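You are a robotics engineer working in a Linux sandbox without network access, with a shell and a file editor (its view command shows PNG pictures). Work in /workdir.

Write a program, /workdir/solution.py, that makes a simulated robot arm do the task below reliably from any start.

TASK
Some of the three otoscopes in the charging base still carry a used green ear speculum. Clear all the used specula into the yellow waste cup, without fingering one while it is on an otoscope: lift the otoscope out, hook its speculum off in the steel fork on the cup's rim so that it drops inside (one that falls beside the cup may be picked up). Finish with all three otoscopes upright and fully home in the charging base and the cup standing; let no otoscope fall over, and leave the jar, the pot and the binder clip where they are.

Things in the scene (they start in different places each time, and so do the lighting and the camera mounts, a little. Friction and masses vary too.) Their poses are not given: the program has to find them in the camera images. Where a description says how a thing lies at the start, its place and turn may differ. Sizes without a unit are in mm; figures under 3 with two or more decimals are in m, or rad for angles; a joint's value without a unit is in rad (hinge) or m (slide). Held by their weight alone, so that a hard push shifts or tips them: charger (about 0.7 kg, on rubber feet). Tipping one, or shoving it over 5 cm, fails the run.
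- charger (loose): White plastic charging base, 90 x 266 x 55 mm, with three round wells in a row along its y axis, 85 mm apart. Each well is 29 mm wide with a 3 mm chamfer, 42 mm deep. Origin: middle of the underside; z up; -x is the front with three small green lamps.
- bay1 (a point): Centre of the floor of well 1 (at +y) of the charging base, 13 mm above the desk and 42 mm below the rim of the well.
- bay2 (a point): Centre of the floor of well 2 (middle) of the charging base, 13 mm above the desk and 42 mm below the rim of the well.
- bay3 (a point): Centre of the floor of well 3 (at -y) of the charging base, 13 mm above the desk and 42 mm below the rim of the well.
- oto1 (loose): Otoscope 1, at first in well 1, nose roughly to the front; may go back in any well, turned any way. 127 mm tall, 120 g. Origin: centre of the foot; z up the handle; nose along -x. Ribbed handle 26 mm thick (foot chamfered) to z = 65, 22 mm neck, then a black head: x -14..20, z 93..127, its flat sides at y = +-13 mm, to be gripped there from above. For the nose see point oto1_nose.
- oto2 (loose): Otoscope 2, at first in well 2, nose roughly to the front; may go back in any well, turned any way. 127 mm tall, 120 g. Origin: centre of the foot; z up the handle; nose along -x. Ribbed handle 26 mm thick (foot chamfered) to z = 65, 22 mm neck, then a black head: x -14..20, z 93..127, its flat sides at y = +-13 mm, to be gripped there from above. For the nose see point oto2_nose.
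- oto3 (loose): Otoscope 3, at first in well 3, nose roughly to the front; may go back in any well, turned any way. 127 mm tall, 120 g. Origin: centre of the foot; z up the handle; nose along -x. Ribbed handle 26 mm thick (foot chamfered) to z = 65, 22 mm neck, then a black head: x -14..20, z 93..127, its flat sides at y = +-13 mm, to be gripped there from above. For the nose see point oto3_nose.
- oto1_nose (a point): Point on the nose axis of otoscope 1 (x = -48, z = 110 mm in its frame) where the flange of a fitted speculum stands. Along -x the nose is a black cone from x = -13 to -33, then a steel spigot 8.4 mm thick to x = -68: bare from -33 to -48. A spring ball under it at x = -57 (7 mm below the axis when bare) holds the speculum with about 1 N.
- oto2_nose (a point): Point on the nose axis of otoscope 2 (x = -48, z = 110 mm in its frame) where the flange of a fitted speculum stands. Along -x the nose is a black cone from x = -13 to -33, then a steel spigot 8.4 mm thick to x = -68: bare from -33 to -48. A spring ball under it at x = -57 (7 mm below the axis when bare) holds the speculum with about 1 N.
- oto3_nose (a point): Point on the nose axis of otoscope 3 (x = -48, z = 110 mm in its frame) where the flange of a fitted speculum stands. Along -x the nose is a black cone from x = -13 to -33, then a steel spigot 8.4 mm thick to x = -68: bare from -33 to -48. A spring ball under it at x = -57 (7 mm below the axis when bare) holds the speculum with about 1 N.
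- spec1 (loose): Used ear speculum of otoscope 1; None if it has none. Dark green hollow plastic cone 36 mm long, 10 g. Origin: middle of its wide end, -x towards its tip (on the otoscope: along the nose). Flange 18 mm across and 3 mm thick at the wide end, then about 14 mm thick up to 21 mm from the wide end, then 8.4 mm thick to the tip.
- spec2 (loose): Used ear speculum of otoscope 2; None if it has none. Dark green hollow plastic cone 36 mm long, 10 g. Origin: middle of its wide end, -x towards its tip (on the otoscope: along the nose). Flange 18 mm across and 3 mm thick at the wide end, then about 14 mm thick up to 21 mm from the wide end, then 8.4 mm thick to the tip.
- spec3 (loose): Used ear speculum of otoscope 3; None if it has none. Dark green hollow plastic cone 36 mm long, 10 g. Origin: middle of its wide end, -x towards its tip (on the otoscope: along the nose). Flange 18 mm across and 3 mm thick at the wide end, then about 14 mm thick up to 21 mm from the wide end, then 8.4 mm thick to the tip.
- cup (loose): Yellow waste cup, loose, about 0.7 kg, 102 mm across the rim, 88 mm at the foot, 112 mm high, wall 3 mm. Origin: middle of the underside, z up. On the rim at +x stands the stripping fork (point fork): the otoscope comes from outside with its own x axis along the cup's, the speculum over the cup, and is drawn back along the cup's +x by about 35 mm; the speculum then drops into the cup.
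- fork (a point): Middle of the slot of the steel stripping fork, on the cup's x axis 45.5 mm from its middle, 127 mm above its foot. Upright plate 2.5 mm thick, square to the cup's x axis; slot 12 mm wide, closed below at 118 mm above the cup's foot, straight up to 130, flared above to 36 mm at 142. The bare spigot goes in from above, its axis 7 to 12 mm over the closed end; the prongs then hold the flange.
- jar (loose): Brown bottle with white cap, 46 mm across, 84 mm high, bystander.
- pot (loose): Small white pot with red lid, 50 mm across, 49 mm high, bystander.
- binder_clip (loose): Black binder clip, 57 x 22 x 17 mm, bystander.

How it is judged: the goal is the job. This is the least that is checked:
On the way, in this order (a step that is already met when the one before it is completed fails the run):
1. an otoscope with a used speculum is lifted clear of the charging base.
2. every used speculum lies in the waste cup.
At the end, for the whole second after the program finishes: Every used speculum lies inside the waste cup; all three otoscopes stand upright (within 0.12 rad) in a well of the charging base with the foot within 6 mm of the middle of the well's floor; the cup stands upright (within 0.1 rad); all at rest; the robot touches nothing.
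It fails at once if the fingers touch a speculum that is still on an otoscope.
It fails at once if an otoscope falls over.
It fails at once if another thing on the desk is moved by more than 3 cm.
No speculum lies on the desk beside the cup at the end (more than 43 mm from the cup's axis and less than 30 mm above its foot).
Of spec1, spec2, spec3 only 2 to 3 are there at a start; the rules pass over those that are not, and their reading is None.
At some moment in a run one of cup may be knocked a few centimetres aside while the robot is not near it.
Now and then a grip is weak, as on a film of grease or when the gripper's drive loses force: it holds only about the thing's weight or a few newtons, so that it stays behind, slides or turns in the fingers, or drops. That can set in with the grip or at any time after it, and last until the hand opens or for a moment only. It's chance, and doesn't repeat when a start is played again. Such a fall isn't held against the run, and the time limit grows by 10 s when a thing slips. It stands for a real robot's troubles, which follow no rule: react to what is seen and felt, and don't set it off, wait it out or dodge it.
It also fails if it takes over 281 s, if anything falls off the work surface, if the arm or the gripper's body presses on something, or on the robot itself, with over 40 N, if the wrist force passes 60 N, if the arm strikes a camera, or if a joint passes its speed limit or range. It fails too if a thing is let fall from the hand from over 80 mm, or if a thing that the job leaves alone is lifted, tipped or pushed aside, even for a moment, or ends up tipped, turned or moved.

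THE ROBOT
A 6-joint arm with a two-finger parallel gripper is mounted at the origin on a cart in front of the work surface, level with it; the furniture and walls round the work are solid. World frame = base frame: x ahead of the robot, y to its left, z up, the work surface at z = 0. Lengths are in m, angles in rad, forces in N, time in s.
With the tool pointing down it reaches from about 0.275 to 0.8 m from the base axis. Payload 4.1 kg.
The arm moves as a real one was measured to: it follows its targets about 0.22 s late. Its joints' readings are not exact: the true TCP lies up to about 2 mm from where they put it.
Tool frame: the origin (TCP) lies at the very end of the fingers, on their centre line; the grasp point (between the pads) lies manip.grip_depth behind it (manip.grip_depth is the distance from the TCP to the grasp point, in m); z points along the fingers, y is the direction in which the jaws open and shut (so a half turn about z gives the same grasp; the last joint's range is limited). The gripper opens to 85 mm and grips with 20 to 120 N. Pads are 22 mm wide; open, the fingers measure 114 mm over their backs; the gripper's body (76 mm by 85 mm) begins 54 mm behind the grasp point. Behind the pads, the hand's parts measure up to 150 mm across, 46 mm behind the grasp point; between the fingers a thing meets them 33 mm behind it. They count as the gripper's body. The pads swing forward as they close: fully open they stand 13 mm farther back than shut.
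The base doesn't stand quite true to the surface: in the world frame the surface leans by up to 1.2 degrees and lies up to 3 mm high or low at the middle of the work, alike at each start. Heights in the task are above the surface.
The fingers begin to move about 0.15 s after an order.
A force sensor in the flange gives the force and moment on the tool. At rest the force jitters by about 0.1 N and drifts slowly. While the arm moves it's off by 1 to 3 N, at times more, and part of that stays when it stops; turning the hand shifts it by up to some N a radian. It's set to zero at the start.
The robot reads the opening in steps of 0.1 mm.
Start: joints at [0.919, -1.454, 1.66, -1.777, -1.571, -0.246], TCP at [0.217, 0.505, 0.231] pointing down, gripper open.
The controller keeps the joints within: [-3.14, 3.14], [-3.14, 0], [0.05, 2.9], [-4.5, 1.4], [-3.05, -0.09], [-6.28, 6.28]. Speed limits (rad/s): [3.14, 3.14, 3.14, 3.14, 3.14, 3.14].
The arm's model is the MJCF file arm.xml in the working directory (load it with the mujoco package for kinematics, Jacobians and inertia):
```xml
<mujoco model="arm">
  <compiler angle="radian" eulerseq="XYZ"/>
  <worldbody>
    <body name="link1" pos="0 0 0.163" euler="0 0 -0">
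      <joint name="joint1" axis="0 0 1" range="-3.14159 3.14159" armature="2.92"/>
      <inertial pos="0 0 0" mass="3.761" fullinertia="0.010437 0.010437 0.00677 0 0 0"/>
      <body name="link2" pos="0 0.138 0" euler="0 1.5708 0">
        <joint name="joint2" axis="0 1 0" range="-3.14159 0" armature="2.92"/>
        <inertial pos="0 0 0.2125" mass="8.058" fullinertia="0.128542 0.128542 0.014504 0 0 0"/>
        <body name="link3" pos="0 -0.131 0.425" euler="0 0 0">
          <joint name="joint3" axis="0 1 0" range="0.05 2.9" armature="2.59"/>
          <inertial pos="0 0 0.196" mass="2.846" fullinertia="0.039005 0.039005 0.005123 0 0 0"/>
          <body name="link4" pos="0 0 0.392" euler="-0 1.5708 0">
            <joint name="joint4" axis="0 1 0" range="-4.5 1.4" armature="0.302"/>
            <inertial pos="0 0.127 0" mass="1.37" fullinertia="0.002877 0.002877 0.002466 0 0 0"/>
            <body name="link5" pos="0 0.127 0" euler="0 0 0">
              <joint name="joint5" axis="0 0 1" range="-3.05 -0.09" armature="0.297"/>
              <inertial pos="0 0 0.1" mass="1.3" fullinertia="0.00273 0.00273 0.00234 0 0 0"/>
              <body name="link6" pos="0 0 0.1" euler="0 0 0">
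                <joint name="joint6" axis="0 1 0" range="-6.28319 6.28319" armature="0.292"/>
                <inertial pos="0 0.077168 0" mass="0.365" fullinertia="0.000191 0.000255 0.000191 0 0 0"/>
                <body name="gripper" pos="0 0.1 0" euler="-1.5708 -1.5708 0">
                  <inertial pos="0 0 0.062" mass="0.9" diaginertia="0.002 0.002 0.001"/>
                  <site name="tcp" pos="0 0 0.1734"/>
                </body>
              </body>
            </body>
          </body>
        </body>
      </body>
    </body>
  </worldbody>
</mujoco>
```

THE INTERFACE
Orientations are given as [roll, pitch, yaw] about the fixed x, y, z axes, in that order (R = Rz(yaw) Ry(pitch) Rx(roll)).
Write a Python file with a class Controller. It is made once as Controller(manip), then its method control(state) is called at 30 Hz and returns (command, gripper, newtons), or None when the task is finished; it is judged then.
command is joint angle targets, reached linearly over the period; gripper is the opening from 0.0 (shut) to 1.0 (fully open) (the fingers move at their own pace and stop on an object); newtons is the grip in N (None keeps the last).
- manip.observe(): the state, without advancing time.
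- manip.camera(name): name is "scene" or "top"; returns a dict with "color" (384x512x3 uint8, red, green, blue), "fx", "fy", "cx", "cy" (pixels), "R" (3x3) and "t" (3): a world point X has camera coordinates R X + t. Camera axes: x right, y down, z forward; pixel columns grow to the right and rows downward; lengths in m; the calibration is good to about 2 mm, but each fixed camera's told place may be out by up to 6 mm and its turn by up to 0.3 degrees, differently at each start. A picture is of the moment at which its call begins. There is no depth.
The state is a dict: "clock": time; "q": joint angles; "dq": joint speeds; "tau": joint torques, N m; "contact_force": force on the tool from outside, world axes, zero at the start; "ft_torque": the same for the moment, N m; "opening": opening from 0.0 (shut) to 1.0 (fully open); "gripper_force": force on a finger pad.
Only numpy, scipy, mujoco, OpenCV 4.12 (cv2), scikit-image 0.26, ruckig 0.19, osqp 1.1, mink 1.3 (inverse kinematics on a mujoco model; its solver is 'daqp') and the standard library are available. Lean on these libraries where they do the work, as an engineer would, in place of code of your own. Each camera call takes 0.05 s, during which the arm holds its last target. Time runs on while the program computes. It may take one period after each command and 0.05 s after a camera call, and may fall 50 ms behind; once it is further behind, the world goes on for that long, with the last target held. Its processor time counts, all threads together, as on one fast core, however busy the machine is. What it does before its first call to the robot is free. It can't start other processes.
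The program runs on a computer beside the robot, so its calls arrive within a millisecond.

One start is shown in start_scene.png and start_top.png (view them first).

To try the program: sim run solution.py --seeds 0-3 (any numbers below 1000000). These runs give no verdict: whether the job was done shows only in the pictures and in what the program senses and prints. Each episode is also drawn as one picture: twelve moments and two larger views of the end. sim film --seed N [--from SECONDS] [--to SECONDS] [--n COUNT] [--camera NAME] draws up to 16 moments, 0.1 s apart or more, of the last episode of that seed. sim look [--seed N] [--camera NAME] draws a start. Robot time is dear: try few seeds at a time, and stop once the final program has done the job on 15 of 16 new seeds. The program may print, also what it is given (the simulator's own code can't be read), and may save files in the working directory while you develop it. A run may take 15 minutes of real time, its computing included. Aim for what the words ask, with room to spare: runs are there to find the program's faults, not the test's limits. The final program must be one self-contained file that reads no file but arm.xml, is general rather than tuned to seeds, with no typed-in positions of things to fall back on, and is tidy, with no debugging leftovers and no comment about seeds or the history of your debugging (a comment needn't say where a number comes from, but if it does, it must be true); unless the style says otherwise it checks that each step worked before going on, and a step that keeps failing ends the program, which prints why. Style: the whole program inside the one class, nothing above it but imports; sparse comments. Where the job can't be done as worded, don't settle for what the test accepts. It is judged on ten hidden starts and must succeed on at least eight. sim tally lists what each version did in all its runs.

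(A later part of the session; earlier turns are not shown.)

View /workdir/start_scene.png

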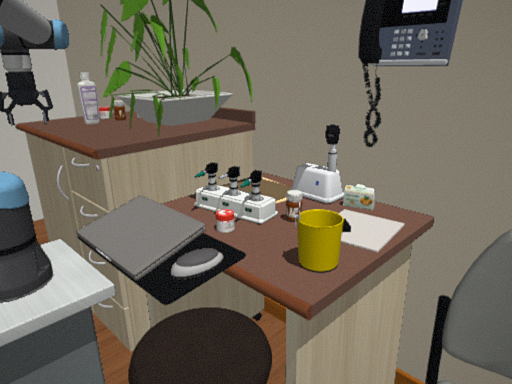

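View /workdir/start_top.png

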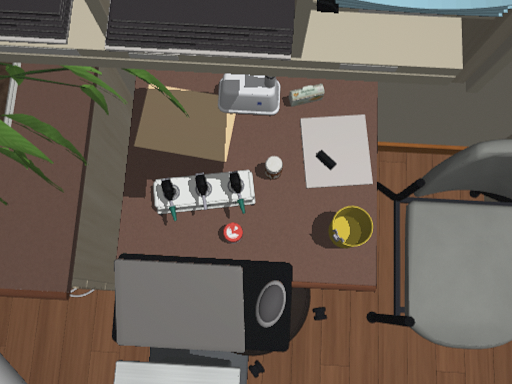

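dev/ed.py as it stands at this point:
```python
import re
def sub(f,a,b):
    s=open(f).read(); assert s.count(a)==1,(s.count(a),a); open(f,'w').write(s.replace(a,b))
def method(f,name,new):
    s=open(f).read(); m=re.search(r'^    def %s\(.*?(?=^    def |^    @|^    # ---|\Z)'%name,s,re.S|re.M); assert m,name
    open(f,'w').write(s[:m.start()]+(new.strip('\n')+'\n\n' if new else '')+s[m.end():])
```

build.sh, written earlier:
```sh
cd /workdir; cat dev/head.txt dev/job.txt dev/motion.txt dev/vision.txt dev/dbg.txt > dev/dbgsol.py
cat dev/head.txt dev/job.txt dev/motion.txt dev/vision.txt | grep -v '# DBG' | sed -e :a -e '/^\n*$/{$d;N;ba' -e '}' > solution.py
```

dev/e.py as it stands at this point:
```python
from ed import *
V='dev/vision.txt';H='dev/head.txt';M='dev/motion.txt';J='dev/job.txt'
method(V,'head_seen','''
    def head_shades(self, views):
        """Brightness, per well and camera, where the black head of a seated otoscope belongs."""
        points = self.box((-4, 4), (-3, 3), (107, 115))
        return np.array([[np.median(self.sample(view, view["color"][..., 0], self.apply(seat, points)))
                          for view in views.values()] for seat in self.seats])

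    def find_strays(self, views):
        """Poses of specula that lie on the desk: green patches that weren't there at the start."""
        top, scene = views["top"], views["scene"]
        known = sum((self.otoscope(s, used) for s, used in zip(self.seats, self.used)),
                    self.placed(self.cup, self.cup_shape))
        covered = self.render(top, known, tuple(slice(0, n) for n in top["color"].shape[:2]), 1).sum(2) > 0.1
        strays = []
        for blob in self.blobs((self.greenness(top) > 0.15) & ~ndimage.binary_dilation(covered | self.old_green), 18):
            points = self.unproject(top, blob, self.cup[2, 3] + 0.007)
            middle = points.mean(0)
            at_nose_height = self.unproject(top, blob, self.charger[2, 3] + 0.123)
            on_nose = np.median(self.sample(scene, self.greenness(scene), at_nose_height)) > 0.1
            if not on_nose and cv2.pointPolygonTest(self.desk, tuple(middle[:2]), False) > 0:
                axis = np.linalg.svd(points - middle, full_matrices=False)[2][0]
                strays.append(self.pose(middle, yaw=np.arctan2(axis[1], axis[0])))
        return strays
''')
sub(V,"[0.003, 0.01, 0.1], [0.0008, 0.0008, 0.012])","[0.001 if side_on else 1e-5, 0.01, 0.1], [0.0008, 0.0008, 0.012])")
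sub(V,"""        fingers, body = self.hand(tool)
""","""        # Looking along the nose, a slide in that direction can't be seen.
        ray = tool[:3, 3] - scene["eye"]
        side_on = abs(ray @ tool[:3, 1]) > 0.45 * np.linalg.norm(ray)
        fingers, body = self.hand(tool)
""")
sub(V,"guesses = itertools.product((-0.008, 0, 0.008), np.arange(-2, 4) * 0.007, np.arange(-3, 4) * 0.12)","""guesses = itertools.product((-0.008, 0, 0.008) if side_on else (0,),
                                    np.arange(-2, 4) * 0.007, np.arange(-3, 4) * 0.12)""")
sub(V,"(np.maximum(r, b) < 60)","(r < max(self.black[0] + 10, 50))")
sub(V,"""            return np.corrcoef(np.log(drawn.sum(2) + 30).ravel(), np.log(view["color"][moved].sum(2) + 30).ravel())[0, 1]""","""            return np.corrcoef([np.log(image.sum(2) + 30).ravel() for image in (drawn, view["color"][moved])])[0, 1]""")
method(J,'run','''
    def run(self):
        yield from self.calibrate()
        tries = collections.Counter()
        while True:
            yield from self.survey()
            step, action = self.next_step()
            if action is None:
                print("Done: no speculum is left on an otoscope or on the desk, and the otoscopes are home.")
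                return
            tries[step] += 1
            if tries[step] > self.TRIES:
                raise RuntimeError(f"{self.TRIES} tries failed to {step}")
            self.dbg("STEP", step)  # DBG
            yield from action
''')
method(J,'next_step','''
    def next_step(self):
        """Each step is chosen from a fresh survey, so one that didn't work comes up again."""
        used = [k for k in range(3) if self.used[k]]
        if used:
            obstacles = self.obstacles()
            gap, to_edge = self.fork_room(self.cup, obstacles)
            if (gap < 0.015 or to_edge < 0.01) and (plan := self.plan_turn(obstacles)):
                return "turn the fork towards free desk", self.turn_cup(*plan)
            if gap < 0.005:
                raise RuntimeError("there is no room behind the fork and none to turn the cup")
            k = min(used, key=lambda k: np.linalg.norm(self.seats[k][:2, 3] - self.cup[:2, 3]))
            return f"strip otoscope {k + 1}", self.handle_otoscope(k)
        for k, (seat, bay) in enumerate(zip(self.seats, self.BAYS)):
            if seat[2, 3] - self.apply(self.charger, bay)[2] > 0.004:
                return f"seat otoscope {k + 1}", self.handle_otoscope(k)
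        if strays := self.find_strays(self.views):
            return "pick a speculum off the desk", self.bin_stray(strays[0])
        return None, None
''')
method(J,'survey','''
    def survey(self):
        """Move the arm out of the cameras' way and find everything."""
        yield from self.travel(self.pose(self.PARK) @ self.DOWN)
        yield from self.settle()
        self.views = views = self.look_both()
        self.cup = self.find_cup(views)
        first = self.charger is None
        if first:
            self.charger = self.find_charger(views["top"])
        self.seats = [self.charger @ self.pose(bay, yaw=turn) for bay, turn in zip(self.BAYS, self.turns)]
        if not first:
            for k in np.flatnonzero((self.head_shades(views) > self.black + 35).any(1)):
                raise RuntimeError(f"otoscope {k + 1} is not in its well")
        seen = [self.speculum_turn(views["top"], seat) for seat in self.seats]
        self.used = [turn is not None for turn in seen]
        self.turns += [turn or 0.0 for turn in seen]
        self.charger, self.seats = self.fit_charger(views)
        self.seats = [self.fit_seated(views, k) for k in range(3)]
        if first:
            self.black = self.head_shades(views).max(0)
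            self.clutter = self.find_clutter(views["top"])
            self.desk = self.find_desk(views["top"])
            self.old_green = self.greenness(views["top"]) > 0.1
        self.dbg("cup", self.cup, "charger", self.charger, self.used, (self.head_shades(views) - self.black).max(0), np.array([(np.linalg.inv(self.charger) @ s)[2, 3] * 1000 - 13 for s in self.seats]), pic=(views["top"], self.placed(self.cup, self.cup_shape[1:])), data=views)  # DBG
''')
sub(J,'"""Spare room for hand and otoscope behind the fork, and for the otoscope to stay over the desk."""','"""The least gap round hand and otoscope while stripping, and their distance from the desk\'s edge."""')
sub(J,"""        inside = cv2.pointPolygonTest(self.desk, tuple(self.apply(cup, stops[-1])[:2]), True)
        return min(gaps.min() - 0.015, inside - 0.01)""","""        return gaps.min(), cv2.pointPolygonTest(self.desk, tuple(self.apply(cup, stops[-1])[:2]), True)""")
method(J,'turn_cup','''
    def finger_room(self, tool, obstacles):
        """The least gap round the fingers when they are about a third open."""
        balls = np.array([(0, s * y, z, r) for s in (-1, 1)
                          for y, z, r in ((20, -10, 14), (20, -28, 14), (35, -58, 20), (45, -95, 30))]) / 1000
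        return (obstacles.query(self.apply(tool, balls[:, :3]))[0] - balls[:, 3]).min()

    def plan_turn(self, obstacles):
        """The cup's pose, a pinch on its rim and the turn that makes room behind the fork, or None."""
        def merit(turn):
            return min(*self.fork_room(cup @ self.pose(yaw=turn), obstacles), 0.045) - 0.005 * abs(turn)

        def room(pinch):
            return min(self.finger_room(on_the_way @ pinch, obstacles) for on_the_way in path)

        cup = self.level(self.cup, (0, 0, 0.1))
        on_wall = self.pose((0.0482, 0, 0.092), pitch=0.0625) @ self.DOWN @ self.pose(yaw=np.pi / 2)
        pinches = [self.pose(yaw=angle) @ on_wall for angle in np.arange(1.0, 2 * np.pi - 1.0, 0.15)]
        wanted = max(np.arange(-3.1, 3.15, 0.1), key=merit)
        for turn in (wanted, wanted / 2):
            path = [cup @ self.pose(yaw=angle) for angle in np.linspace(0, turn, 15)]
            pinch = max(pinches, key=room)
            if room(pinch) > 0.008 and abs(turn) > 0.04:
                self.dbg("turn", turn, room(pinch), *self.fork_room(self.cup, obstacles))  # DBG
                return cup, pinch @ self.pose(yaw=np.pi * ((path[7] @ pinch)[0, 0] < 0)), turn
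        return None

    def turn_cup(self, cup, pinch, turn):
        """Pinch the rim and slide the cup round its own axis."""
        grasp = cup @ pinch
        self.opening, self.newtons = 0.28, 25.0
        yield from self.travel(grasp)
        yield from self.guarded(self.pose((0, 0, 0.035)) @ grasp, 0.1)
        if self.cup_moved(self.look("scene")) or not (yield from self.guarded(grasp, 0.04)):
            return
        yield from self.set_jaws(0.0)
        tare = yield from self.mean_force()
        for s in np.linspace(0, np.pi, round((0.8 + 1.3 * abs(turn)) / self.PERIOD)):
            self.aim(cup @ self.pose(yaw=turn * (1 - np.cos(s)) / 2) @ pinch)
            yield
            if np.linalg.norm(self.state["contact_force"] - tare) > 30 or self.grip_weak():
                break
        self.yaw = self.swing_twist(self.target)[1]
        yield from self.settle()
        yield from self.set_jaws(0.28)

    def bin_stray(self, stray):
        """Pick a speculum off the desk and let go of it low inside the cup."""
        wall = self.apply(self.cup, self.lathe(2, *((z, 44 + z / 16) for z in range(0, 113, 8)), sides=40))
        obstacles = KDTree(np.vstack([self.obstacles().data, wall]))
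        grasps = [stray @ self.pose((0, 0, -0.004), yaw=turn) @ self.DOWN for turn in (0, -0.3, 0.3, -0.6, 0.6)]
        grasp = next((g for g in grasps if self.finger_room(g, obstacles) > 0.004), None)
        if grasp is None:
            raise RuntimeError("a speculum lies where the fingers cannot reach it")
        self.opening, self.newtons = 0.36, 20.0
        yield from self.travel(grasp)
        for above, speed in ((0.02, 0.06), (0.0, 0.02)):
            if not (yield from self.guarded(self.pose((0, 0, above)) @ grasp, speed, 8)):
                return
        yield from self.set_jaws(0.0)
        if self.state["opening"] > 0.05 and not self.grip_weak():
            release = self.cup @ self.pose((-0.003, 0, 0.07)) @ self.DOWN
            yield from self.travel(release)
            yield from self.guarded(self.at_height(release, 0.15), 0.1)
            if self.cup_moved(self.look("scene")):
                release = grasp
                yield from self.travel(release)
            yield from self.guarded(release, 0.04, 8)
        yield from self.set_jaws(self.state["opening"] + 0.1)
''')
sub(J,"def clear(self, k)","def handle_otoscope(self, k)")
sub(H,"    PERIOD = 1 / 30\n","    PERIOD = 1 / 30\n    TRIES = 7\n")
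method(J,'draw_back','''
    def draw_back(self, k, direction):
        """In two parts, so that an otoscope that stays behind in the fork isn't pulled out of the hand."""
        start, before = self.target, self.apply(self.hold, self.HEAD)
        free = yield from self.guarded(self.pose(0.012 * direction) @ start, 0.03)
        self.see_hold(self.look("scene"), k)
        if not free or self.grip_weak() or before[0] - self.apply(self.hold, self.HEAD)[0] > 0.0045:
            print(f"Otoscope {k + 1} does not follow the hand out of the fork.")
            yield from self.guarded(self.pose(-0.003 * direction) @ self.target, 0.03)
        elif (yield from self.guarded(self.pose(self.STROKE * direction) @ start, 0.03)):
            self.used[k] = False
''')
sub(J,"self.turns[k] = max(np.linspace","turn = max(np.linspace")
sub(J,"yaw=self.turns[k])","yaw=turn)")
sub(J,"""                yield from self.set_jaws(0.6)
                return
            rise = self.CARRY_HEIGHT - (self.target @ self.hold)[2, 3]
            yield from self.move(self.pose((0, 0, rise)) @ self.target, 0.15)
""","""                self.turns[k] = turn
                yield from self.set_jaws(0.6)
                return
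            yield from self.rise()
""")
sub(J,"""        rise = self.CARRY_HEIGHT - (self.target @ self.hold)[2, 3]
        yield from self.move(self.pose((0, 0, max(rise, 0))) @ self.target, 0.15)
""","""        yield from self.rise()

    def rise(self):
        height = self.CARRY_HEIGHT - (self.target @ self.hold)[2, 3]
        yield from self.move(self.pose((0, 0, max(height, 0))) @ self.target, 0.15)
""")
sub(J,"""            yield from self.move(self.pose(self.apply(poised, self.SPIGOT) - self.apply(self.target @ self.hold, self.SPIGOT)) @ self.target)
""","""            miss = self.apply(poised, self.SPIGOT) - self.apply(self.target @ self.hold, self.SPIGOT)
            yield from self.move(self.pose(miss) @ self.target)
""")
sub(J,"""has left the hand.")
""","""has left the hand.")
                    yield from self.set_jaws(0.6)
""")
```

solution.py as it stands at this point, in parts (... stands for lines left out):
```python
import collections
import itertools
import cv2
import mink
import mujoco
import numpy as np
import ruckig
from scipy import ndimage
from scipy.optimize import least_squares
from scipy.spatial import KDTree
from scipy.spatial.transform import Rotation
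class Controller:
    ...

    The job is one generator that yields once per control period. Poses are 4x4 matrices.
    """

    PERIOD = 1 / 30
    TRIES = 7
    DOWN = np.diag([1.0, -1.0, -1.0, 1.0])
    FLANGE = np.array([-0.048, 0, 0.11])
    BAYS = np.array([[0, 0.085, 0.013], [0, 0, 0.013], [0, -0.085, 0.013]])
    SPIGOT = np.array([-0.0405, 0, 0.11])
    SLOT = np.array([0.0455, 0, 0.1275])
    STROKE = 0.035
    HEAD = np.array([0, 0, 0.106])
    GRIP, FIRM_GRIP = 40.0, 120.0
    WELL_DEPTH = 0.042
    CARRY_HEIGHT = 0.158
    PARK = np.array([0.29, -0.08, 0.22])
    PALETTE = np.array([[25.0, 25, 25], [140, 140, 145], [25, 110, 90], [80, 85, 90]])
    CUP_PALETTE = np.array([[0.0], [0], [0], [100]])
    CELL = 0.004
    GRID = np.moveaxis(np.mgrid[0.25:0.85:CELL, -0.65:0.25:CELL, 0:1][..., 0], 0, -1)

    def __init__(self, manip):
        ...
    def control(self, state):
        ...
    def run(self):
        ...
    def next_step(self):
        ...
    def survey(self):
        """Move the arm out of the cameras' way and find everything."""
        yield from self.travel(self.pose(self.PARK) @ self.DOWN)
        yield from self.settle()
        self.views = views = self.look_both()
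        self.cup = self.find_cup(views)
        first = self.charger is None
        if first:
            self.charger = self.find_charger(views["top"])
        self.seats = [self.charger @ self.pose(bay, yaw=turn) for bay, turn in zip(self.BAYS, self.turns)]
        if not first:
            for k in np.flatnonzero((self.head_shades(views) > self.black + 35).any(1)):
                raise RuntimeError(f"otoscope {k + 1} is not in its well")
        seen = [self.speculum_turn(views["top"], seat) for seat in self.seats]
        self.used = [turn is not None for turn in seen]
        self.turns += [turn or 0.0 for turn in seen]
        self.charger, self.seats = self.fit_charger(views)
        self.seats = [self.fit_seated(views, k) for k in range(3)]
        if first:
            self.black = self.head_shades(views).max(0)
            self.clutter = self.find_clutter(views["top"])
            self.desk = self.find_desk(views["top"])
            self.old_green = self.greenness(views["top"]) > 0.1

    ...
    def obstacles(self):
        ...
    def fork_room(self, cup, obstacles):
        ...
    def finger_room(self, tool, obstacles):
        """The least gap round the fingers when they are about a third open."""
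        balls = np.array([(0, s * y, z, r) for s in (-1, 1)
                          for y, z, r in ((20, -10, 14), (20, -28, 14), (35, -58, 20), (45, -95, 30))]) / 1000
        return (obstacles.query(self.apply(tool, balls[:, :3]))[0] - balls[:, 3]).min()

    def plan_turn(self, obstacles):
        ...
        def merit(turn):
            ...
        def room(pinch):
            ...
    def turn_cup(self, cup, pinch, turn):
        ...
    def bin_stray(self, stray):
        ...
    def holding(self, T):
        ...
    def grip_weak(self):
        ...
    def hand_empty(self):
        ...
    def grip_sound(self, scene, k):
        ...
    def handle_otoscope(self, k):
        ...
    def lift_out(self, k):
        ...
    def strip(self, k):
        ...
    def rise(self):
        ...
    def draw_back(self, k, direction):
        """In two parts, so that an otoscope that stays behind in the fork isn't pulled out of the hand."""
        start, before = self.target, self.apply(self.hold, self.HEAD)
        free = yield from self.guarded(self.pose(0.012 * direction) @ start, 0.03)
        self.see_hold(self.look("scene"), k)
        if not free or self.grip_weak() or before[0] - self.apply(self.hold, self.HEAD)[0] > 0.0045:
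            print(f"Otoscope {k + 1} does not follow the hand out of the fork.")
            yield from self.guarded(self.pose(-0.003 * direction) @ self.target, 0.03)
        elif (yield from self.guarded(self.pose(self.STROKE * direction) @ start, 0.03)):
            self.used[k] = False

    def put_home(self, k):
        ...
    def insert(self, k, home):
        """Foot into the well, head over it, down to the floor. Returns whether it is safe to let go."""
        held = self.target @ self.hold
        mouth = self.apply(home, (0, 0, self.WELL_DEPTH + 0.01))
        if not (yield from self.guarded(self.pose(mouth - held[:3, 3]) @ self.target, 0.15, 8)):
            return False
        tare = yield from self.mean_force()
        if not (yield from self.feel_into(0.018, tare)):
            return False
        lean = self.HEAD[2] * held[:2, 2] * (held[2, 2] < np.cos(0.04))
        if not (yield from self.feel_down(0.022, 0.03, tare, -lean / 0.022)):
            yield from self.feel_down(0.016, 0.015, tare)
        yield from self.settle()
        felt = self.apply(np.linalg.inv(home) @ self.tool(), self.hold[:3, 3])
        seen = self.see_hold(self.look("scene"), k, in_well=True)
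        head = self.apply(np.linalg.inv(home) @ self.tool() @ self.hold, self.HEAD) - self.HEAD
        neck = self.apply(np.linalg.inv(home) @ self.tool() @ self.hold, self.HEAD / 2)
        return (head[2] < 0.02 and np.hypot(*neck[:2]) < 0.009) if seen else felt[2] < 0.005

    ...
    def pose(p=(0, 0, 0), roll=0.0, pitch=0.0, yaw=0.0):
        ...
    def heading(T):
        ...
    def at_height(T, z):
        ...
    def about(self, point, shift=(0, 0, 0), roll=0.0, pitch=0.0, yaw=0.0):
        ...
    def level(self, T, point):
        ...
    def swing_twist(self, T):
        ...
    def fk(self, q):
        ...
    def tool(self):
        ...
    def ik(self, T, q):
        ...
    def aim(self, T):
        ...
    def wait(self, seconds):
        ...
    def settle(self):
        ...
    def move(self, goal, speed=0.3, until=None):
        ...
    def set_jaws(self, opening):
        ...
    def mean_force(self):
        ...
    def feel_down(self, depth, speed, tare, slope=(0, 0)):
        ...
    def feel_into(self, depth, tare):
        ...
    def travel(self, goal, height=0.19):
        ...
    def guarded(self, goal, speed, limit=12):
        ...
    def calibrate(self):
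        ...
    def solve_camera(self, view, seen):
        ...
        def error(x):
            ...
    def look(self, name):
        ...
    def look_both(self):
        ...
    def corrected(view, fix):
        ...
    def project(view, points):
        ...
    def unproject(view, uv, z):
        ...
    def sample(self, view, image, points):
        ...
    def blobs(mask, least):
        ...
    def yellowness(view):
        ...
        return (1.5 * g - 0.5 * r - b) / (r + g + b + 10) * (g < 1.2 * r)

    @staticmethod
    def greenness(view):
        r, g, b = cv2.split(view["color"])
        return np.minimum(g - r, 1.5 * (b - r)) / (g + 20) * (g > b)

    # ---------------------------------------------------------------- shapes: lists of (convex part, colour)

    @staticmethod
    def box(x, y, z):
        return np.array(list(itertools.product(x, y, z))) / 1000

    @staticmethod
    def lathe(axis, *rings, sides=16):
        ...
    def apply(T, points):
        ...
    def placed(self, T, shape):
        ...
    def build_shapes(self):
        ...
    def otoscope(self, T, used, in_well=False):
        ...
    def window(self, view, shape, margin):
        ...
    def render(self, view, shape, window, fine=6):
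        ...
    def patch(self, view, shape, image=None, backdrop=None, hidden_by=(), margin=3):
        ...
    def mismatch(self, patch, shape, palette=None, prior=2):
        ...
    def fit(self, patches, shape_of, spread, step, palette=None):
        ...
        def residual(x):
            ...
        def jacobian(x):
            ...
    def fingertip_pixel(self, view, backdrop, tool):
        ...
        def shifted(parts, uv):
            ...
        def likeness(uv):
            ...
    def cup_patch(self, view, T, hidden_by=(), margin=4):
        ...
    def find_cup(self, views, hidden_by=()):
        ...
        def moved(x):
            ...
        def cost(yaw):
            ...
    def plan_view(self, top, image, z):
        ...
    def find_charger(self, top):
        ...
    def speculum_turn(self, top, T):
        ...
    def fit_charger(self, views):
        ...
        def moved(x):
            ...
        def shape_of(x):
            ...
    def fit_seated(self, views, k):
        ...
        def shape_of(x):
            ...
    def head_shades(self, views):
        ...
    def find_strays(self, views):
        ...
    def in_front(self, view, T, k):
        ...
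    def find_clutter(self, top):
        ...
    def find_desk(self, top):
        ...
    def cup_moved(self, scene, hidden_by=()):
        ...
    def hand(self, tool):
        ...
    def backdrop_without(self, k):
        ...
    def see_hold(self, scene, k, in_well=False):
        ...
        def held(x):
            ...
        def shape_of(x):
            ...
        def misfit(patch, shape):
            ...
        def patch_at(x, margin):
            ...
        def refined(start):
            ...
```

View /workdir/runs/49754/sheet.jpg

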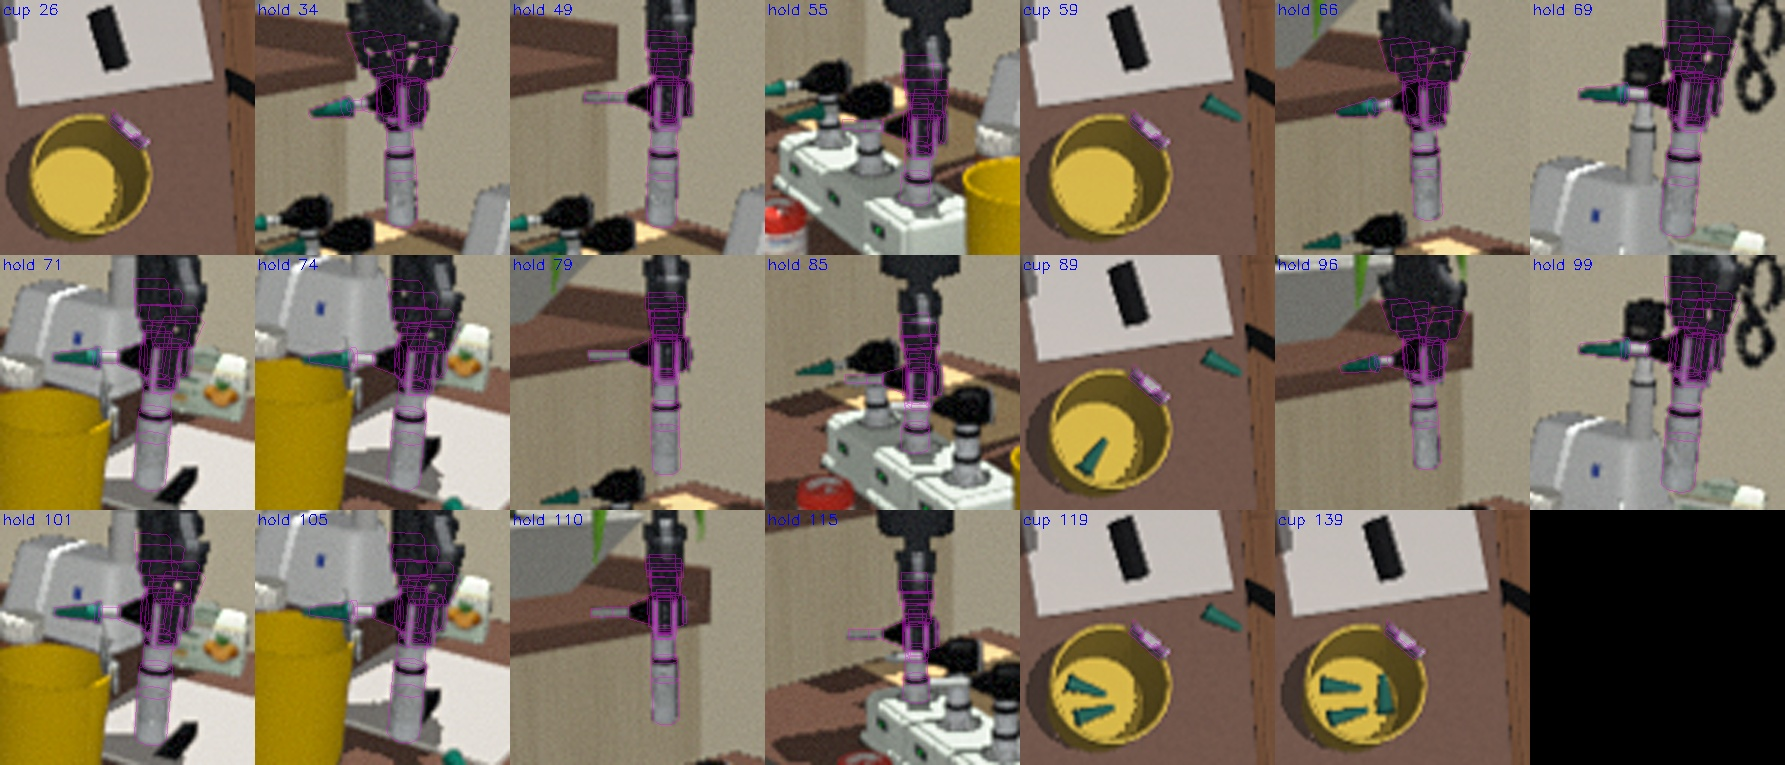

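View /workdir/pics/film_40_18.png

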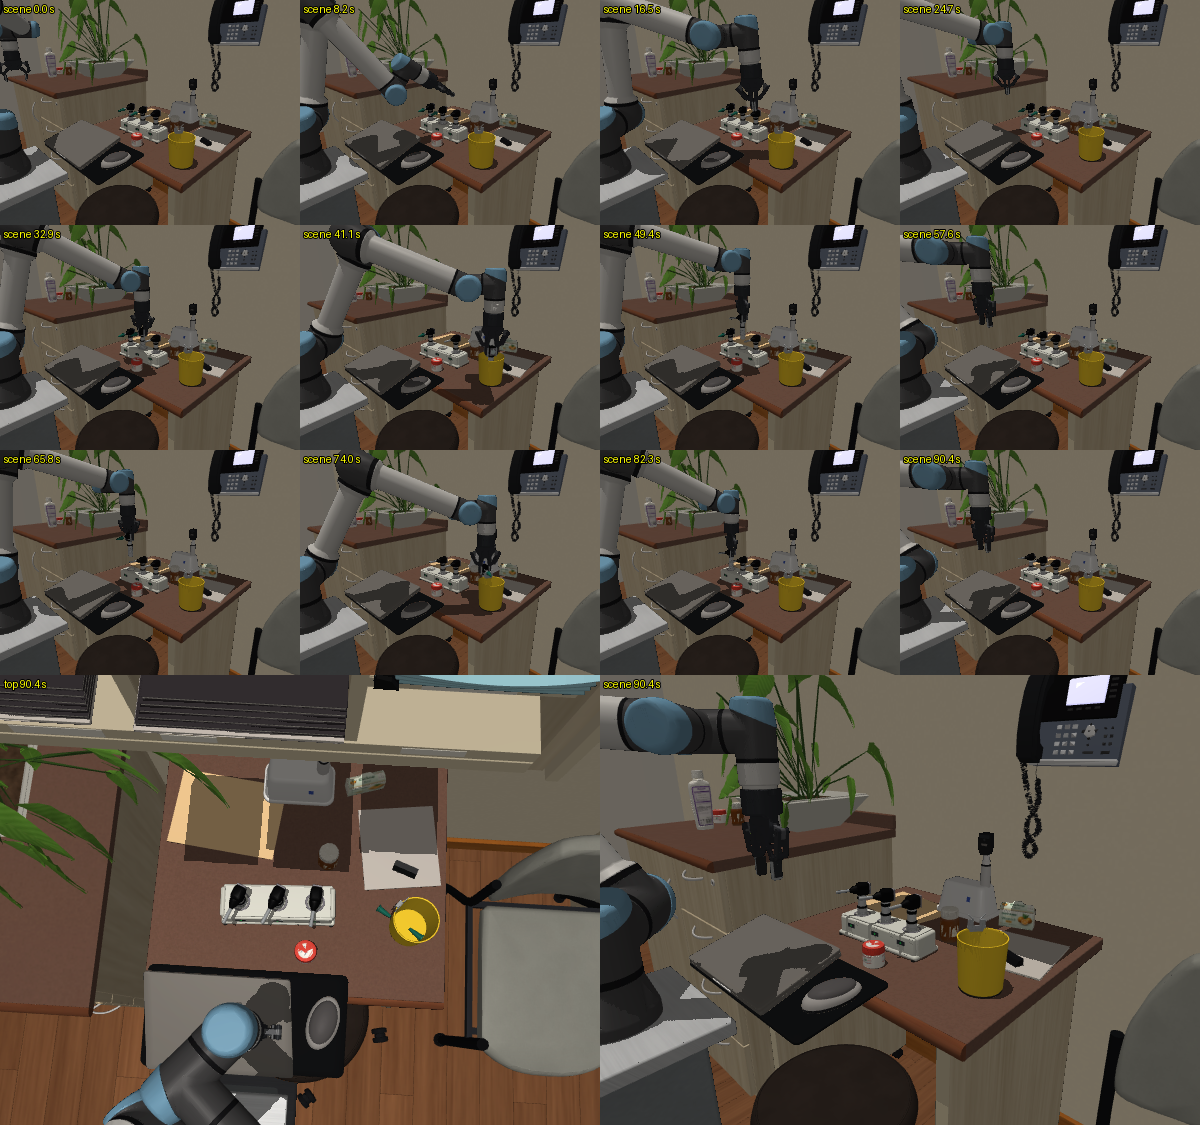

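```bash
cd /workdir; cat > dev/e.py <<'E'
from ed import *
V='dev/vision.txt';H='dev/head.txt';M='dev/motion.txt';J='dev/job.txt'
sub(J,"""        balls = np.array([(0, s * y, z, r) for s in (-1, 1)
                          for y, z, r in ((20, -10, 14), (20, -28, 14), (35, -58, 20), (45, -95, 30))]) / 1000
""","""        half = ((20, -10, 14), (20, -28, 14), (35, -58, 20), (45, -95, 30), (5, -105, 40))
        balls = np.array([(0, side * y, z, radius) for side in (-1, 1) for y, z, radius in half]) / 1000
""")
sub(J,"round the fingers when they are about","round the hand when it is about")
sub(J,"""        start, before = self.target, self.apply(self.hold, self.HEAD)
""","""        start, hold = self.target, self.hold
""")
sub(J,"""        if not free or self.grip_weak() or before[0] - self.apply(self.hold, self.HEAD)[0] > 0.0045:
""","""        lag = self.apply(hold, self.HEAD)[0] - self.apply(self.hold, self.HEAD)[0]
        if not free or self.grip_weak() or lag > 0.0045:
""")
sub(J,"            self.used[k] = False\n","            self.used[k], self.hold = False, hold\n")
sub(J,"""        head = self.apply(np.linalg.inv(home) @ self.tool() @ self.hold, self.HEAD) - self.HEAD
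        neck = self.apply(np.linalg.inv(home) @ self.tool() @ self.hold, self.HEAD / 2)
        self.dbg("home", felt * 1000, head * 1000, neck * 1000, self.state["contact_force"] - tare)  # DBG
        return (head[2] < 0.02 and np.hypot(*neck[:2]) < 0.009) if seen else felt[2] < 0.005""","""        miss = self.apply(np.linalg.inv(home) @ self.tool() @ self.hold, self.HEAD / 2) - self.HEAD / 2
        self.dbg("home", felt * 1000, miss * 1000, self.state["contact_force"] - tare)  # DBG
        return (miss[2] < 0.02 and np.hypot(*miss[:2]) < 0.009) if seen else felt[2] < 0.005""")
sub(J,"""            for k in np.flatnonzero((self.head_shades(views) > self.black + 35).any(1)):
                raise RuntimeError(f"otoscope {k + 1} is not in its well")
""","""            missing = (self.head_shades(views) > self.black + 35).any(1)
            if missing.any():
                raise RuntimeError(f"otoscope {missing.argmax() + 1} is not in its well")
""")
sub(H,"""    FLANGE = np.array([-0.048, 0, 0.11])
    BAYS = np.array([[0, 0.085, 0.013], [0, 0, 0.013], [0, -0.085, 0.013]])
    SPIGOT = np.array([-0.0405, 0, 0.11])
    SLOT = np.array([0.0455, 0, 0.1275])
    STROKE = 0.035
    HEAD = np.array([0, 0, 0.106])
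""","""    HEAD = np.array([0, 0, 0.106])  # on the otoscope: the grasp point
    FLANGE = np.array([-0.048, 0, 0.11])
    SPIGOT = np.array([-0.0405, 0, 0.11])  # middle of the bare stretch
    SLOT = np.array([0.0455, 0, 0.1275])  # on the cup: where SPIGOT goes
    BAYS = np.array([[0, 0.085, 0.013], [0, 0, 0.013], [0, -0.085, 0.013]])
    STROKE = 0.035
""")
sub(H,"CARRY_HEIGHT = 0.158","CARRY_HEIGHT = 0.158  # of the foot: clear of the fork and the other otoscopes")
sub(V,"shapes: lists of (convex part, colour)","shapes\n    # A shape is a list of (vertices of a convex part, colour index). box and lathe take millimetres.")
E
python dev/e.py; sh dev/build.sh; awk 'length>120{print FILENAME": "FNR}' solution.py; grep -n 'dbg\|DBG' solution.py; wc -l solution.py; sed -n 1,345p solution.py
```

```bash
cd /workdir; time sim run solution.py --seeds 100-107
```

```text
936 solution.py
import collections
import itertools

import cv2
import mink
import mujoco
import numpy as np
import ruckig
from scipy import ndimage
from scipy.optimize import least_squares
from scipy.spatial import KDTree
from scipy.spatial.transform import Rotation


class Controller:
    """Strips the used specula off the otoscopes in the waste cup's fork and puts the otoscopes back.

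    The job is one generator that yields once per control period. Poses are 4x4 matrices.
    """

    PERIOD = 1 / 30
    TRIES = 7
    DOWN = np.diag([1.0, -1.0, -1.0, 1.0])
    HEAD = np.array([0, 0, 0.106])  # on the otoscope: the grasp point
    FLANGE = np.array([-0.048, 0, 0.11])
    SPIGOT = np.array([-0.0405, 0, 0.11])  # middle of the bare stretch
    SLOT = np.array([0.0455, 0, 0.1275])  # on the cup: where SPIGOT goes
    BAYS = np.array([[0, 0.085, 0.013], [0, 0, 0.013], [0, -0.085, 0.013]])
    STROKE = 0.035
    GRIP, FIRM_GRIP = 40.0, 120.0
    WELL_DEPTH = 0.042
    CARRY_HEIGHT = 0.158  # of the foot: clear of the fork and the other otoscopes
    PARK = np.array([0.29, -0.08, 0.22])
    PALETTE = np.array([[25.0, 25, 25], [140, 140, 145], [25, 110, 90], [80, 85, 90]])
    CUP_PALETTE = np.array([[0.0], [0], [0], [100]])
    CELL = 0.004
    GRID = np.moveaxis(np.mgrid[0.25:0.85:CELL, -0.65:0.25:CELL, 0:1][..., 0], 0, -1)

    def __init__(self, manip):
        cv2.setNumThreads(1)
        self.manip = manip
        self.model = mujoco.MjModel.from_xml_path("arm.xml")
        self.config = mink.Configuration(self.model)
        self.ik_task = mink.FrameTask("tcp", "site", position_cost=1.0, orientation_cost=0.3)
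        self.ik_limits = [mink.ConfigurationLimit(self.model)]
        self.build_shapes()
        self.camera_fix = {"top": np.zeros(6), "scene": np.zeros(6)}
        self.state = manip.observe()
        self.q = np.array(self.state["q"])
        self.target = self.fk(self.q)
        self.yaw = self.swing_twist(self.target)[1]
        self.opening, self.newtons = 1.0, 40.0
        self.fresh_hold = np.linalg.inv(self.pose(self.HEAD) @ self.DOWN @ self.pose((0, 0, manip.grip_depth)))
        self.carrying = False
        self.charger, self.turns = None, np.zeros(3)
        self.program = self.run()

    def control(self, state):
        self.state = state
        if self.carrying and self.grip_weak():
            self.newtons = self.FIRM_GRIP
        try:
            next(self.program)
        except StopIteration:
            return None
        except RuntimeError as reason:
            print(f"Stopped: {reason}.")
            return None
        return self.q, self.opening, self.newtons

    # ---------------------------------------------------------------- the job

    def run(self):
        yield from self.calibrate()
        tries = collections.Counter()
        while True:
            yield from self.survey()
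            step, action = self.next_step()
            if action is None:
                print("Done: no speculum is left on an otoscope or on the desk, and the otoscopes are home.")
                return
            tries[step] += 1
            if tries[step] > self.TRIES:
                raise RuntimeError(f"{self.TRIES} tries failed to {step}")
            yield from action

    def next_step(self):
        """Each step is chosen from a fresh survey, so one that didn't work comes up again."""
        used = [k for k in range(3) if self.used[k]]
        if used:
            obstacles = self.obstacles()
            gap, to_edge = self.fork_room(self.cup, obstacles)
            if (gap < 0.015 or to_edge < 0.01) and (plan := self.plan_turn(obstacles)):
                return "turn the fork towards free desk", self.turn_cup(*plan)
            if gap < 0.005:
                raise RuntimeError("there is no room behind the fork and none to turn the cup")
            k = min(used, key=lambda k: np.linalg.norm(self.seats[k][:2, 3] - self.cup[:2, 3]))
            return f"strip otoscope {k + 1}", self.handle_otoscope(k)
        for k, (seat, bay) in enumerate(zip(self.seats, self.BAYS)):
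            if seat[2, 3] - self.apply(self.charger, bay)[2] > 0.004:
                return f"seat otoscope {k + 1}", self.handle_otoscope(k)
        if strays := self.find_strays(self.views):
            return "pick a speculum off the desk", self.bin_stray(strays[0])
        return None, None

    def survey(self):
        """Move the arm out of the cameras' way and find everything."""
        yield from self.travel(self.pose(self.PARK) @ self.DOWN)
        yield from self.settle()
        self.views = views = self.look_both()
        self.cup = self.find_cup(views)
        first = self.charger is None
        if first:
            self.charger = self.find_charger(views["top"])
        self.seats = [self.charger @ self.pose(bay, yaw=turn) for bay, turn in zip(self.BAYS, self.turns)]
        if not first:
            missing = (self.head_shades(views) > self.black + 35).any(1)
            if missing.any():
                raise RuntimeError(f"otoscope {missing.argmax() + 1} is not in its well")
        seen = [self.speculum_turn(views["top"], seat) for seat in self.seats]
        self.used = [turn is not None for turn in seen]
        self.turns += [turn or 0.0 for turn in seen]
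        self.charger, self.seats = self.fit_charger(views)
        self.seats = [self.fit_seated(views, k) for k in range(3)]
        if first:
            self.black = self.head_shades(views).max(0)
            self.clutter = self.find_clutter(views["top"])
            self.desk = self.find_desk(views["top"])
            self.old_green = self.greenness(views["top"]) > 0.1

    # ---------------------------------------------------------------- the cup

    def obstacles(self):
        standing = [points for seat in self.seats for points, _ in self.otoscope(seat, True)]
        return KDTree(np.vstack([self.clutter] + standing))

    def fork_room(self, cup, obstacles):
        """The least gap round hand and otoscope while stripping, and their distance from the desk's edge."""
        balls = np.array([(0, 0, z, 14) for z in range(10, 100, 15)] + [(5, y, 105, 20) for y in (-12, 12)]
                         + [(0, y, 150, 22) for y in (-35, 0, 35)]) / 1000
        stops = self.SLOT - self.SPIGOT + np.outer((0, 0.5, 1), (self.STROKE, 0, 0))
        gaps = obstacles.query(self.apply(cup, stops[:, None] + balls[:, :3]))[0] - balls[:, 3]
        return gaps.min(), cv2.pointPolygonTest(self.desk, tuple(self.apply(cup, stops[-1])[:2]), True)

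    def finger_room(self, tool, obstacles):
        """The least gap round the hand when it is about a third open."""
        half = ((20, -10, 14), (20, -28, 14), (35, -58, 20), (45, -95, 30), (5, -105, 40))
        balls = np.array([(0, side * y, z, radius) for side in (-1, 1) for y, z, radius in half]) / 1000
        return (obstacles.query(self.apply(tool, balls[:, :3]))[0] - balls[:, 3]).min()

    def plan_turn(self, obstacles):
        """The cup's pose, a pinch on its rim and the turn that makes room behind the fork, or None."""
        def merit(turn):
            return min(*self.fork_room(cup @ self.pose(yaw=turn), obstacles), 0.045) - 0.005 * abs(turn)

        def room(pinch):
            return min(self.finger_room(on_the_way @ pinch, obstacles) for on_the_way in path)

        cup = self.level(self.cup, (0, 0, 0.1))
        on_wall = self.pose((0.0482, 0, 0.092), pitch=0.0625) @ self.DOWN @ self.pose(yaw=np.pi / 2)
        pinches = [self.pose(yaw=angle) @ on_wall for angle in np.arange(1.0, 2 * np.pi - 1.0, 0.15)]
        wanted = max(np.arange(-3.1, 3.15, 0.1), key=merit)
        for turn in (wanted, wanted / 2):
            path = [cup @ self.pose(yaw=angle) for angle in np.linspace(0, turn, 15)]
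            pinch = max(pinches, key=room)
            if room(pinch) > 0.008 and abs(turn) > 0.04:
                return cup, pinch @ self.pose(yaw=np.pi * ((path[7] @ pinch)[0, 0] < 0)), turn
        return None

    def turn_cup(self, cup, pinch, turn):
        """Pinch the rim and slide the cup round its own axis."""
        grasp = cup @ pinch
        self.opening, self.newtons = 0.28, 25.0
        yield from self.travel(grasp)
        yield from self.guarded(self.pose((0, 0, 0.035)) @ grasp, 0.1)
        if self.cup_moved(self.look("scene")) or not (yield from self.guarded(grasp, 0.04)):
            return
        yield from self.set_jaws(0.0)
        tare = yield from self.mean_force()
        for s in np.linspace(0, np.pi, round((0.8 + 1.3 * abs(turn)) / self.PERIOD)):
            self.aim(cup @ self.pose(yaw=turn * (1 - np.cos(s)) / 2) @ pinch)
            yield
            if np.linalg.norm(self.state["contact_force"] - tare) > 30 or self.grip_weak():
                break
        self.yaw = self.swing_twist(self.target)[1]
        yield from self.settle()
        yield from self.set_jaws(0.28)

    def bin_stray(self, stray):
        """Pick a speculum off the desk and let go of it low inside the cup."""
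        wall = self.apply(self.cup, self.lathe(2, *((z, 44 + z / 16) for z in range(0, 113, 8)), sides=40))
        obstacles = KDTree(np.vstack([self.obstacles().data, wall]))
        grasps = [stray @ self.pose((0, 0, -0.004), yaw=turn) @ self.DOWN for turn in (0, -0.3, 0.3, -0.6, 0.6)]
        grasp = next((g for g in grasps if self.finger_room(g, obstacles) > 0.004), None)
        if grasp is None:
            raise RuntimeError("a speculum lies where the fingers cannot reach it")
        self.opening, self.newtons = 0.36, 20.0
        yield from self.travel(grasp)
        for above, speed in ((0.02, 0.06), (0.0, 0.02)):
            if not (yield from self.guarded(self.pose((0, 0, above)) @ grasp, speed, 8)):
                return
        yield from self.set_jaws(0.0)
        if self.state["opening"] > 0.05 and not self.grip_weak():
            release = self.cup @ self.pose((-0.003, 0, 0.07)) @ self.DOWN
            yield from self.travel(release)
            yield from self.guarded(self.at_height(release, 0.15), 0.1)
            if self.cup_moved(self.look("scene")):
                release = grasp
                yield from self.travel(release)
            yield from self.guarded(release, 0.04, 8)
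        yield from self.set_jaws(self.state["opening"] + 0.1)

    # ---------------------------------------------------------------- one otoscope

    def holding(self, T):
        """The tool pose that puts the held otoscope at T."""
        return T @ np.linalg.inv(self.hold)

    def grip_weak(self):
        return self.state["gripper_force"] < 0.7 * min(self.newtons, self.GRIP)

    def hand_empty(self):
        return self.state["opening"] < 0.2

    def grip_sound(self, scene, k):
        """Whether otoscope k is felt to be held firmly and seen about where it was gripped."""
        if self.hand_empty():
            return False
        seen = self.see_hold(scene, k)
        points = [self.HEAD, self.FLANGE, self.HEAD / 2]
        slip = np.linalg.norm(self.apply(self.hold, points) - self.apply(self.fresh_hold, points), axis=1).max()
        if seen and slip < 0.006 and not self.grip_weak():
            return True
        print(f"Otoscope {k + 1} is slipping: taking it back for a new grip.")
        self.newtons = self.FIRM_GRIP
        return False

    def handle_otoscope(self, k):
        if not (yield from self.lift_out(k)):
            return
        if self.used[k] and self.grip_sound(self.look("scene"), k):
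            yield from self.strip(k)
        yield from self.put_home(k)

    def lift_out(self, k):
        """Returns whether the otoscope has left its well in the hand."""
        seat = self.seats[k]
        seat = self.level(seat, self.HEAD) @ self.about(self.HEAD, pitch=-np.arcsin(seat[2, 0]))
        self.backdrop = self.backdrop_without(k)
        self.hold = self.fresh_hold
        grasp = self.holding(seat)
        self.opening, self.newtons = 0.6, self.GRIP
        yield from self.travel(grasp)
        if not (yield from self.guarded(grasp, 0.08)):
            return False
        yield from self.set_jaws(0.0)
        if abs(self.state["opening"] * 0.085 - 0.026) < 0.003:
            self.carrying = True
            yield from self.guarded(self.pose((0, 0, 0.02)) @ grasp, 0.04, 20)
            if not self.grip_weak():
                yield from self.move(self.holding(self.at_height(seat, self.CARRY_HEIGHT)), 0.15)
                yield from self.settle()
                return True
            yield from self.guarded(grasp, 0.03)
        print(f"The grip on otoscope {k + 1} is poor: letting go in the well.")
        yield from self.set_jaws(0.6)
        return False

    def strip(self, k):
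        """Lower the bare spigot into the fork and draw back, unless the grip or the cup has shifted."""
        hooked = self.level(self.cup, self.SLOT) @ self.pose(self.SLOT - self.SPIGOT)
        above = self.at_height(hooked, self.CARRY_HEIGHT)
        poised = hooked @ self.pose((0, 0, 0.028))
        for stop, speed in ((above, 0.3), (poised, 0.15)):
            yield from self.move(self.holding(stop), speed)
            yield from self.settle()
            scene = self.look("scene")
            if not self.grip_sound(scene, k):
                break
            if self.cup_moved(scene, self.otoscope(self.tool() @ self.hold, True)):
                print("The cup has moved: taking the otoscope back to look again.")
                break
        else:
            miss = self.apply(poised, self.SPIGOT) - self.apply(self.target @ self.hold, self.SPIGOT)
            yield from self.move(self.pose(miss) @ self.target)
            tare = yield from self.mean_force()
            if (yield from self.feel_into(0.028, tare)) and not self.grip_weak():
                yield from self.draw_back(k, hooked[:3, 0])
        yield from self.rise()

    def rise(self):
        height = self.CARRY_HEIGHT - (self.target @ self.hold)[2, 3]
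        yield from self.move(self.pose((0, 0, max(height, 0))) @ self.target, 0.15)

    def draw_back(self, k, direction):
        """In two parts, so that an otoscope that stays behind in the fork isn't pulled out of the hand."""
        start, hold = self.target, self.hold
        free = yield from self.guarded(self.pose(0.012 * direction) @ start, 0.03)
        self.see_hold(self.look("scene"), k)
        lag = self.apply(hold, self.HEAD)[0] - self.apply(self.hold, self.HEAD)[0]
        if not free or self.grip_weak() or lag > 0.0045:
            print(f"Otoscope {k + 1} does not follow the hand out of the fork.")
            yield from self.guarded(self.pose(-0.003 * direction) @ self.target, 0.03)
        elif (yield from self.guarded(self.pose(self.STROKE * direction) @ start, 0.03)):
            self.used[k], self.hold = False, hold

    def put_home(self, k):
        """Stand the held otoscope in its well, nose turned so that the scene camera sees it from the side."""
        ray = self.BAYS[k] - self.apply(np.linalg.inv(self.charger), self.views["scene"]["eye"])
        turn = max(np.linspace(-0.45, 0.45, 7), key=lambda a: abs(np.sin(a - np.arctan2(ray[1], ray[0]))))
        home = self.level(self.charger @ self.pose(self.BAYS[k], yaw=turn), (0, 0, 0.03))
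        for search in ((0, 0), (0, 0), (4, 0), (-4, 0), (0, 4), (0, -4)):
            for _ in range(2):
                if self.hand_empty():
                    print(f"Otoscope {k + 1} has left the hand.")
                    yield from self.set_jaws(0.6)
                    return
                yield from self.move(self.holding(self.at_height(home, self.CARRY_HEIGHT)))
                yield from self.settle()
                self.see_hold(self.look("scene"), k)
                if (self.target @ self.hold)[2, 2] > np.cos(0.04) or self.grip_weak():
                    break
            if (yield from self.insert(k, home @ self.pose((*np.divide(search, 1000), 0)))):
                self.turns[k] = turn
                yield from self.set_jaws(0.6)
                return
            yield from self.rise()
        raise RuntimeError(f"otoscope {k + 1} does not go into its well")

    def insert(self, k, home):
        """Foot into the well, head over it, down to the floor. Returns whether it is safe to let go."""
        held = self.target @ self.hold
        mouth = self.apply(home, (0, 0, self.WELL_DEPTH + 0.01))
        if not (yield from self.guarded(self.pose(mouth - held[:3, 3]) @ self.target, 0.15, 8)):
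            return False
        tare = yield from self.mean_force()
        if not (yield from self.feel_into(0.018, tare)):
            return False
        lean = self.HEAD[2] * held[:2, 2] * (held[2, 2] < np.cos(0.04))
        if not (yield from self.feel_down(0.022, 0.03, tare, -lean / 0.022)):
            yield from self.feel_down(0.016, 0.015, tare)
        yield from self.settle()
        felt = self.apply(np.linalg.inv(home) @ self.tool(), self.hold[:3, 3])
        seen = self.see_hold(self.look("scene"), k, in_well=True)
        miss = self.apply(np.linalg.inv(home) @ self.tool() @ self.hold, self.HEAD / 2) - self.HEAD / 2
```

```text
seed 100: ran (118.52 s, 6.62 s of it while the program computed)
  peaks (forces smoothed over 0.04 s; joint_speed as a share of its limit): {'wrist_N': 21.32, 'joint_speed': 0.59}
  printed:
    Done: no speculum is left on an otoscope or on the desk, and the otoscopes are home.
seed 101: ran (133.97 s, 9.59 s of it while the program computed)
  peaks (forces smoothed over 0.04 s; joint_speed as a share of its limit): {'wrist_N': 24.37, 'joint_speed': 0.6}
  printed:
    Otoscope 1 is slipping: taking it back for a new grip.
    Done: no speculum is left on an otoscope or on the desk, and the otoscopes are home.
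seed 102: ran (90.53 s, 4.6 s of it while the program computed)
  peaks (forces smoothed over 0.04 s; joint_speed as a share of its limit): {'wrist_N': 17.54, 'joint_speed': 0.59}
  printed:
    Done: no speculum is left on an otoscope or on the desk, and the otoscopes are home.
seed 103: ran (169.89 s, 11.11 s of it while the program computed)
  peaks (forces smoothed over 0.04 s; joint_speed as a share of its limit): {'wrist_N': 20.66, 'joint_speed': 0.59}
  printed:
    The cup has moved: taking the otoscope back to look again.
    The grip on otoscope 3 is poor: letting go in the well.
    Otoscope 2 is slipping: taking it back for a new grip.
    Done: no speculum is left on an otoscope or on the desk, and the otoscopes are home.
seed 104: ran (152.03 s, 9.28 s of it while the program computed)
  peaks (forces smoothed over 0.04 s; joint_speed as a share of its limit): {'wrist_N': 22.71, 'joint_speed': 0.59}
  printed:
    The cup has moved: taking the otoscope back to look again.
    Done: no speculum is left on an otoscope or on the desk, and the otoscopes are home.
seed 105: ran (138.19 s, 8.97 s of it while the program computed)
  peaks (forces smoothed over 0.04 s; joint_speed as a share of its limit): {'wrist_N': 17.28, 'joint_speed': 0.64}
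  printed:
    Done: no speculum is left on an otoscope or on the desk, and the otoscopes are home.
seed 106: ran (172.6 s, 12.1 s of it while the program computed)
  peaks (forces smoothed over 0.04 s; joint_speed as a share of its limit): {'wrist_N': 23.07, 'joint_speed': 0.59}
  printed:
    The cup has moved: taking the otoscope back to look again.
    Done: no speculum is left on an otoscope or on the desk, and the otoscopes are home.
seed 107: ran (125.85 s, 8.33 s of it while the program computed)
  peaks (forces smoothed over 0.04 s; joint_speed as a share of its limit): {'wrist_N': 19.56, 'joint_speed': 0.59}
  printed:
    The grip on otoscope 3 is poor: letting go in the well.
    The grip on otoscope 3 is poor: letting go in the well.
    Done: no speculum is left on an otoscope or on the desk, and the otoscopes are home.
seed 100 drawn, picture: /workdir/pics/film_50_100.png
seed 101 drawn, picture: /workdir/pics/film_50_101.png
seed 102 drawn, picture: /workdir/pics/film_50_102.png
seed 103 drawn, picture: /workdir/pics/film_50_103.png
seed 104 drawn, picture: /workdir/pics/film_50_104.png
seed 105 drawn, picture: /workdir/pics/film_50_105.png
seed 106 drawn, picture: /workdir/pics/film_50_106.png
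seed 107 drawn, picture: /workdir/pics/film_50_107.png
8 run

real	14m30.256s
user	0m0.040s
sys	0m0.008s
```

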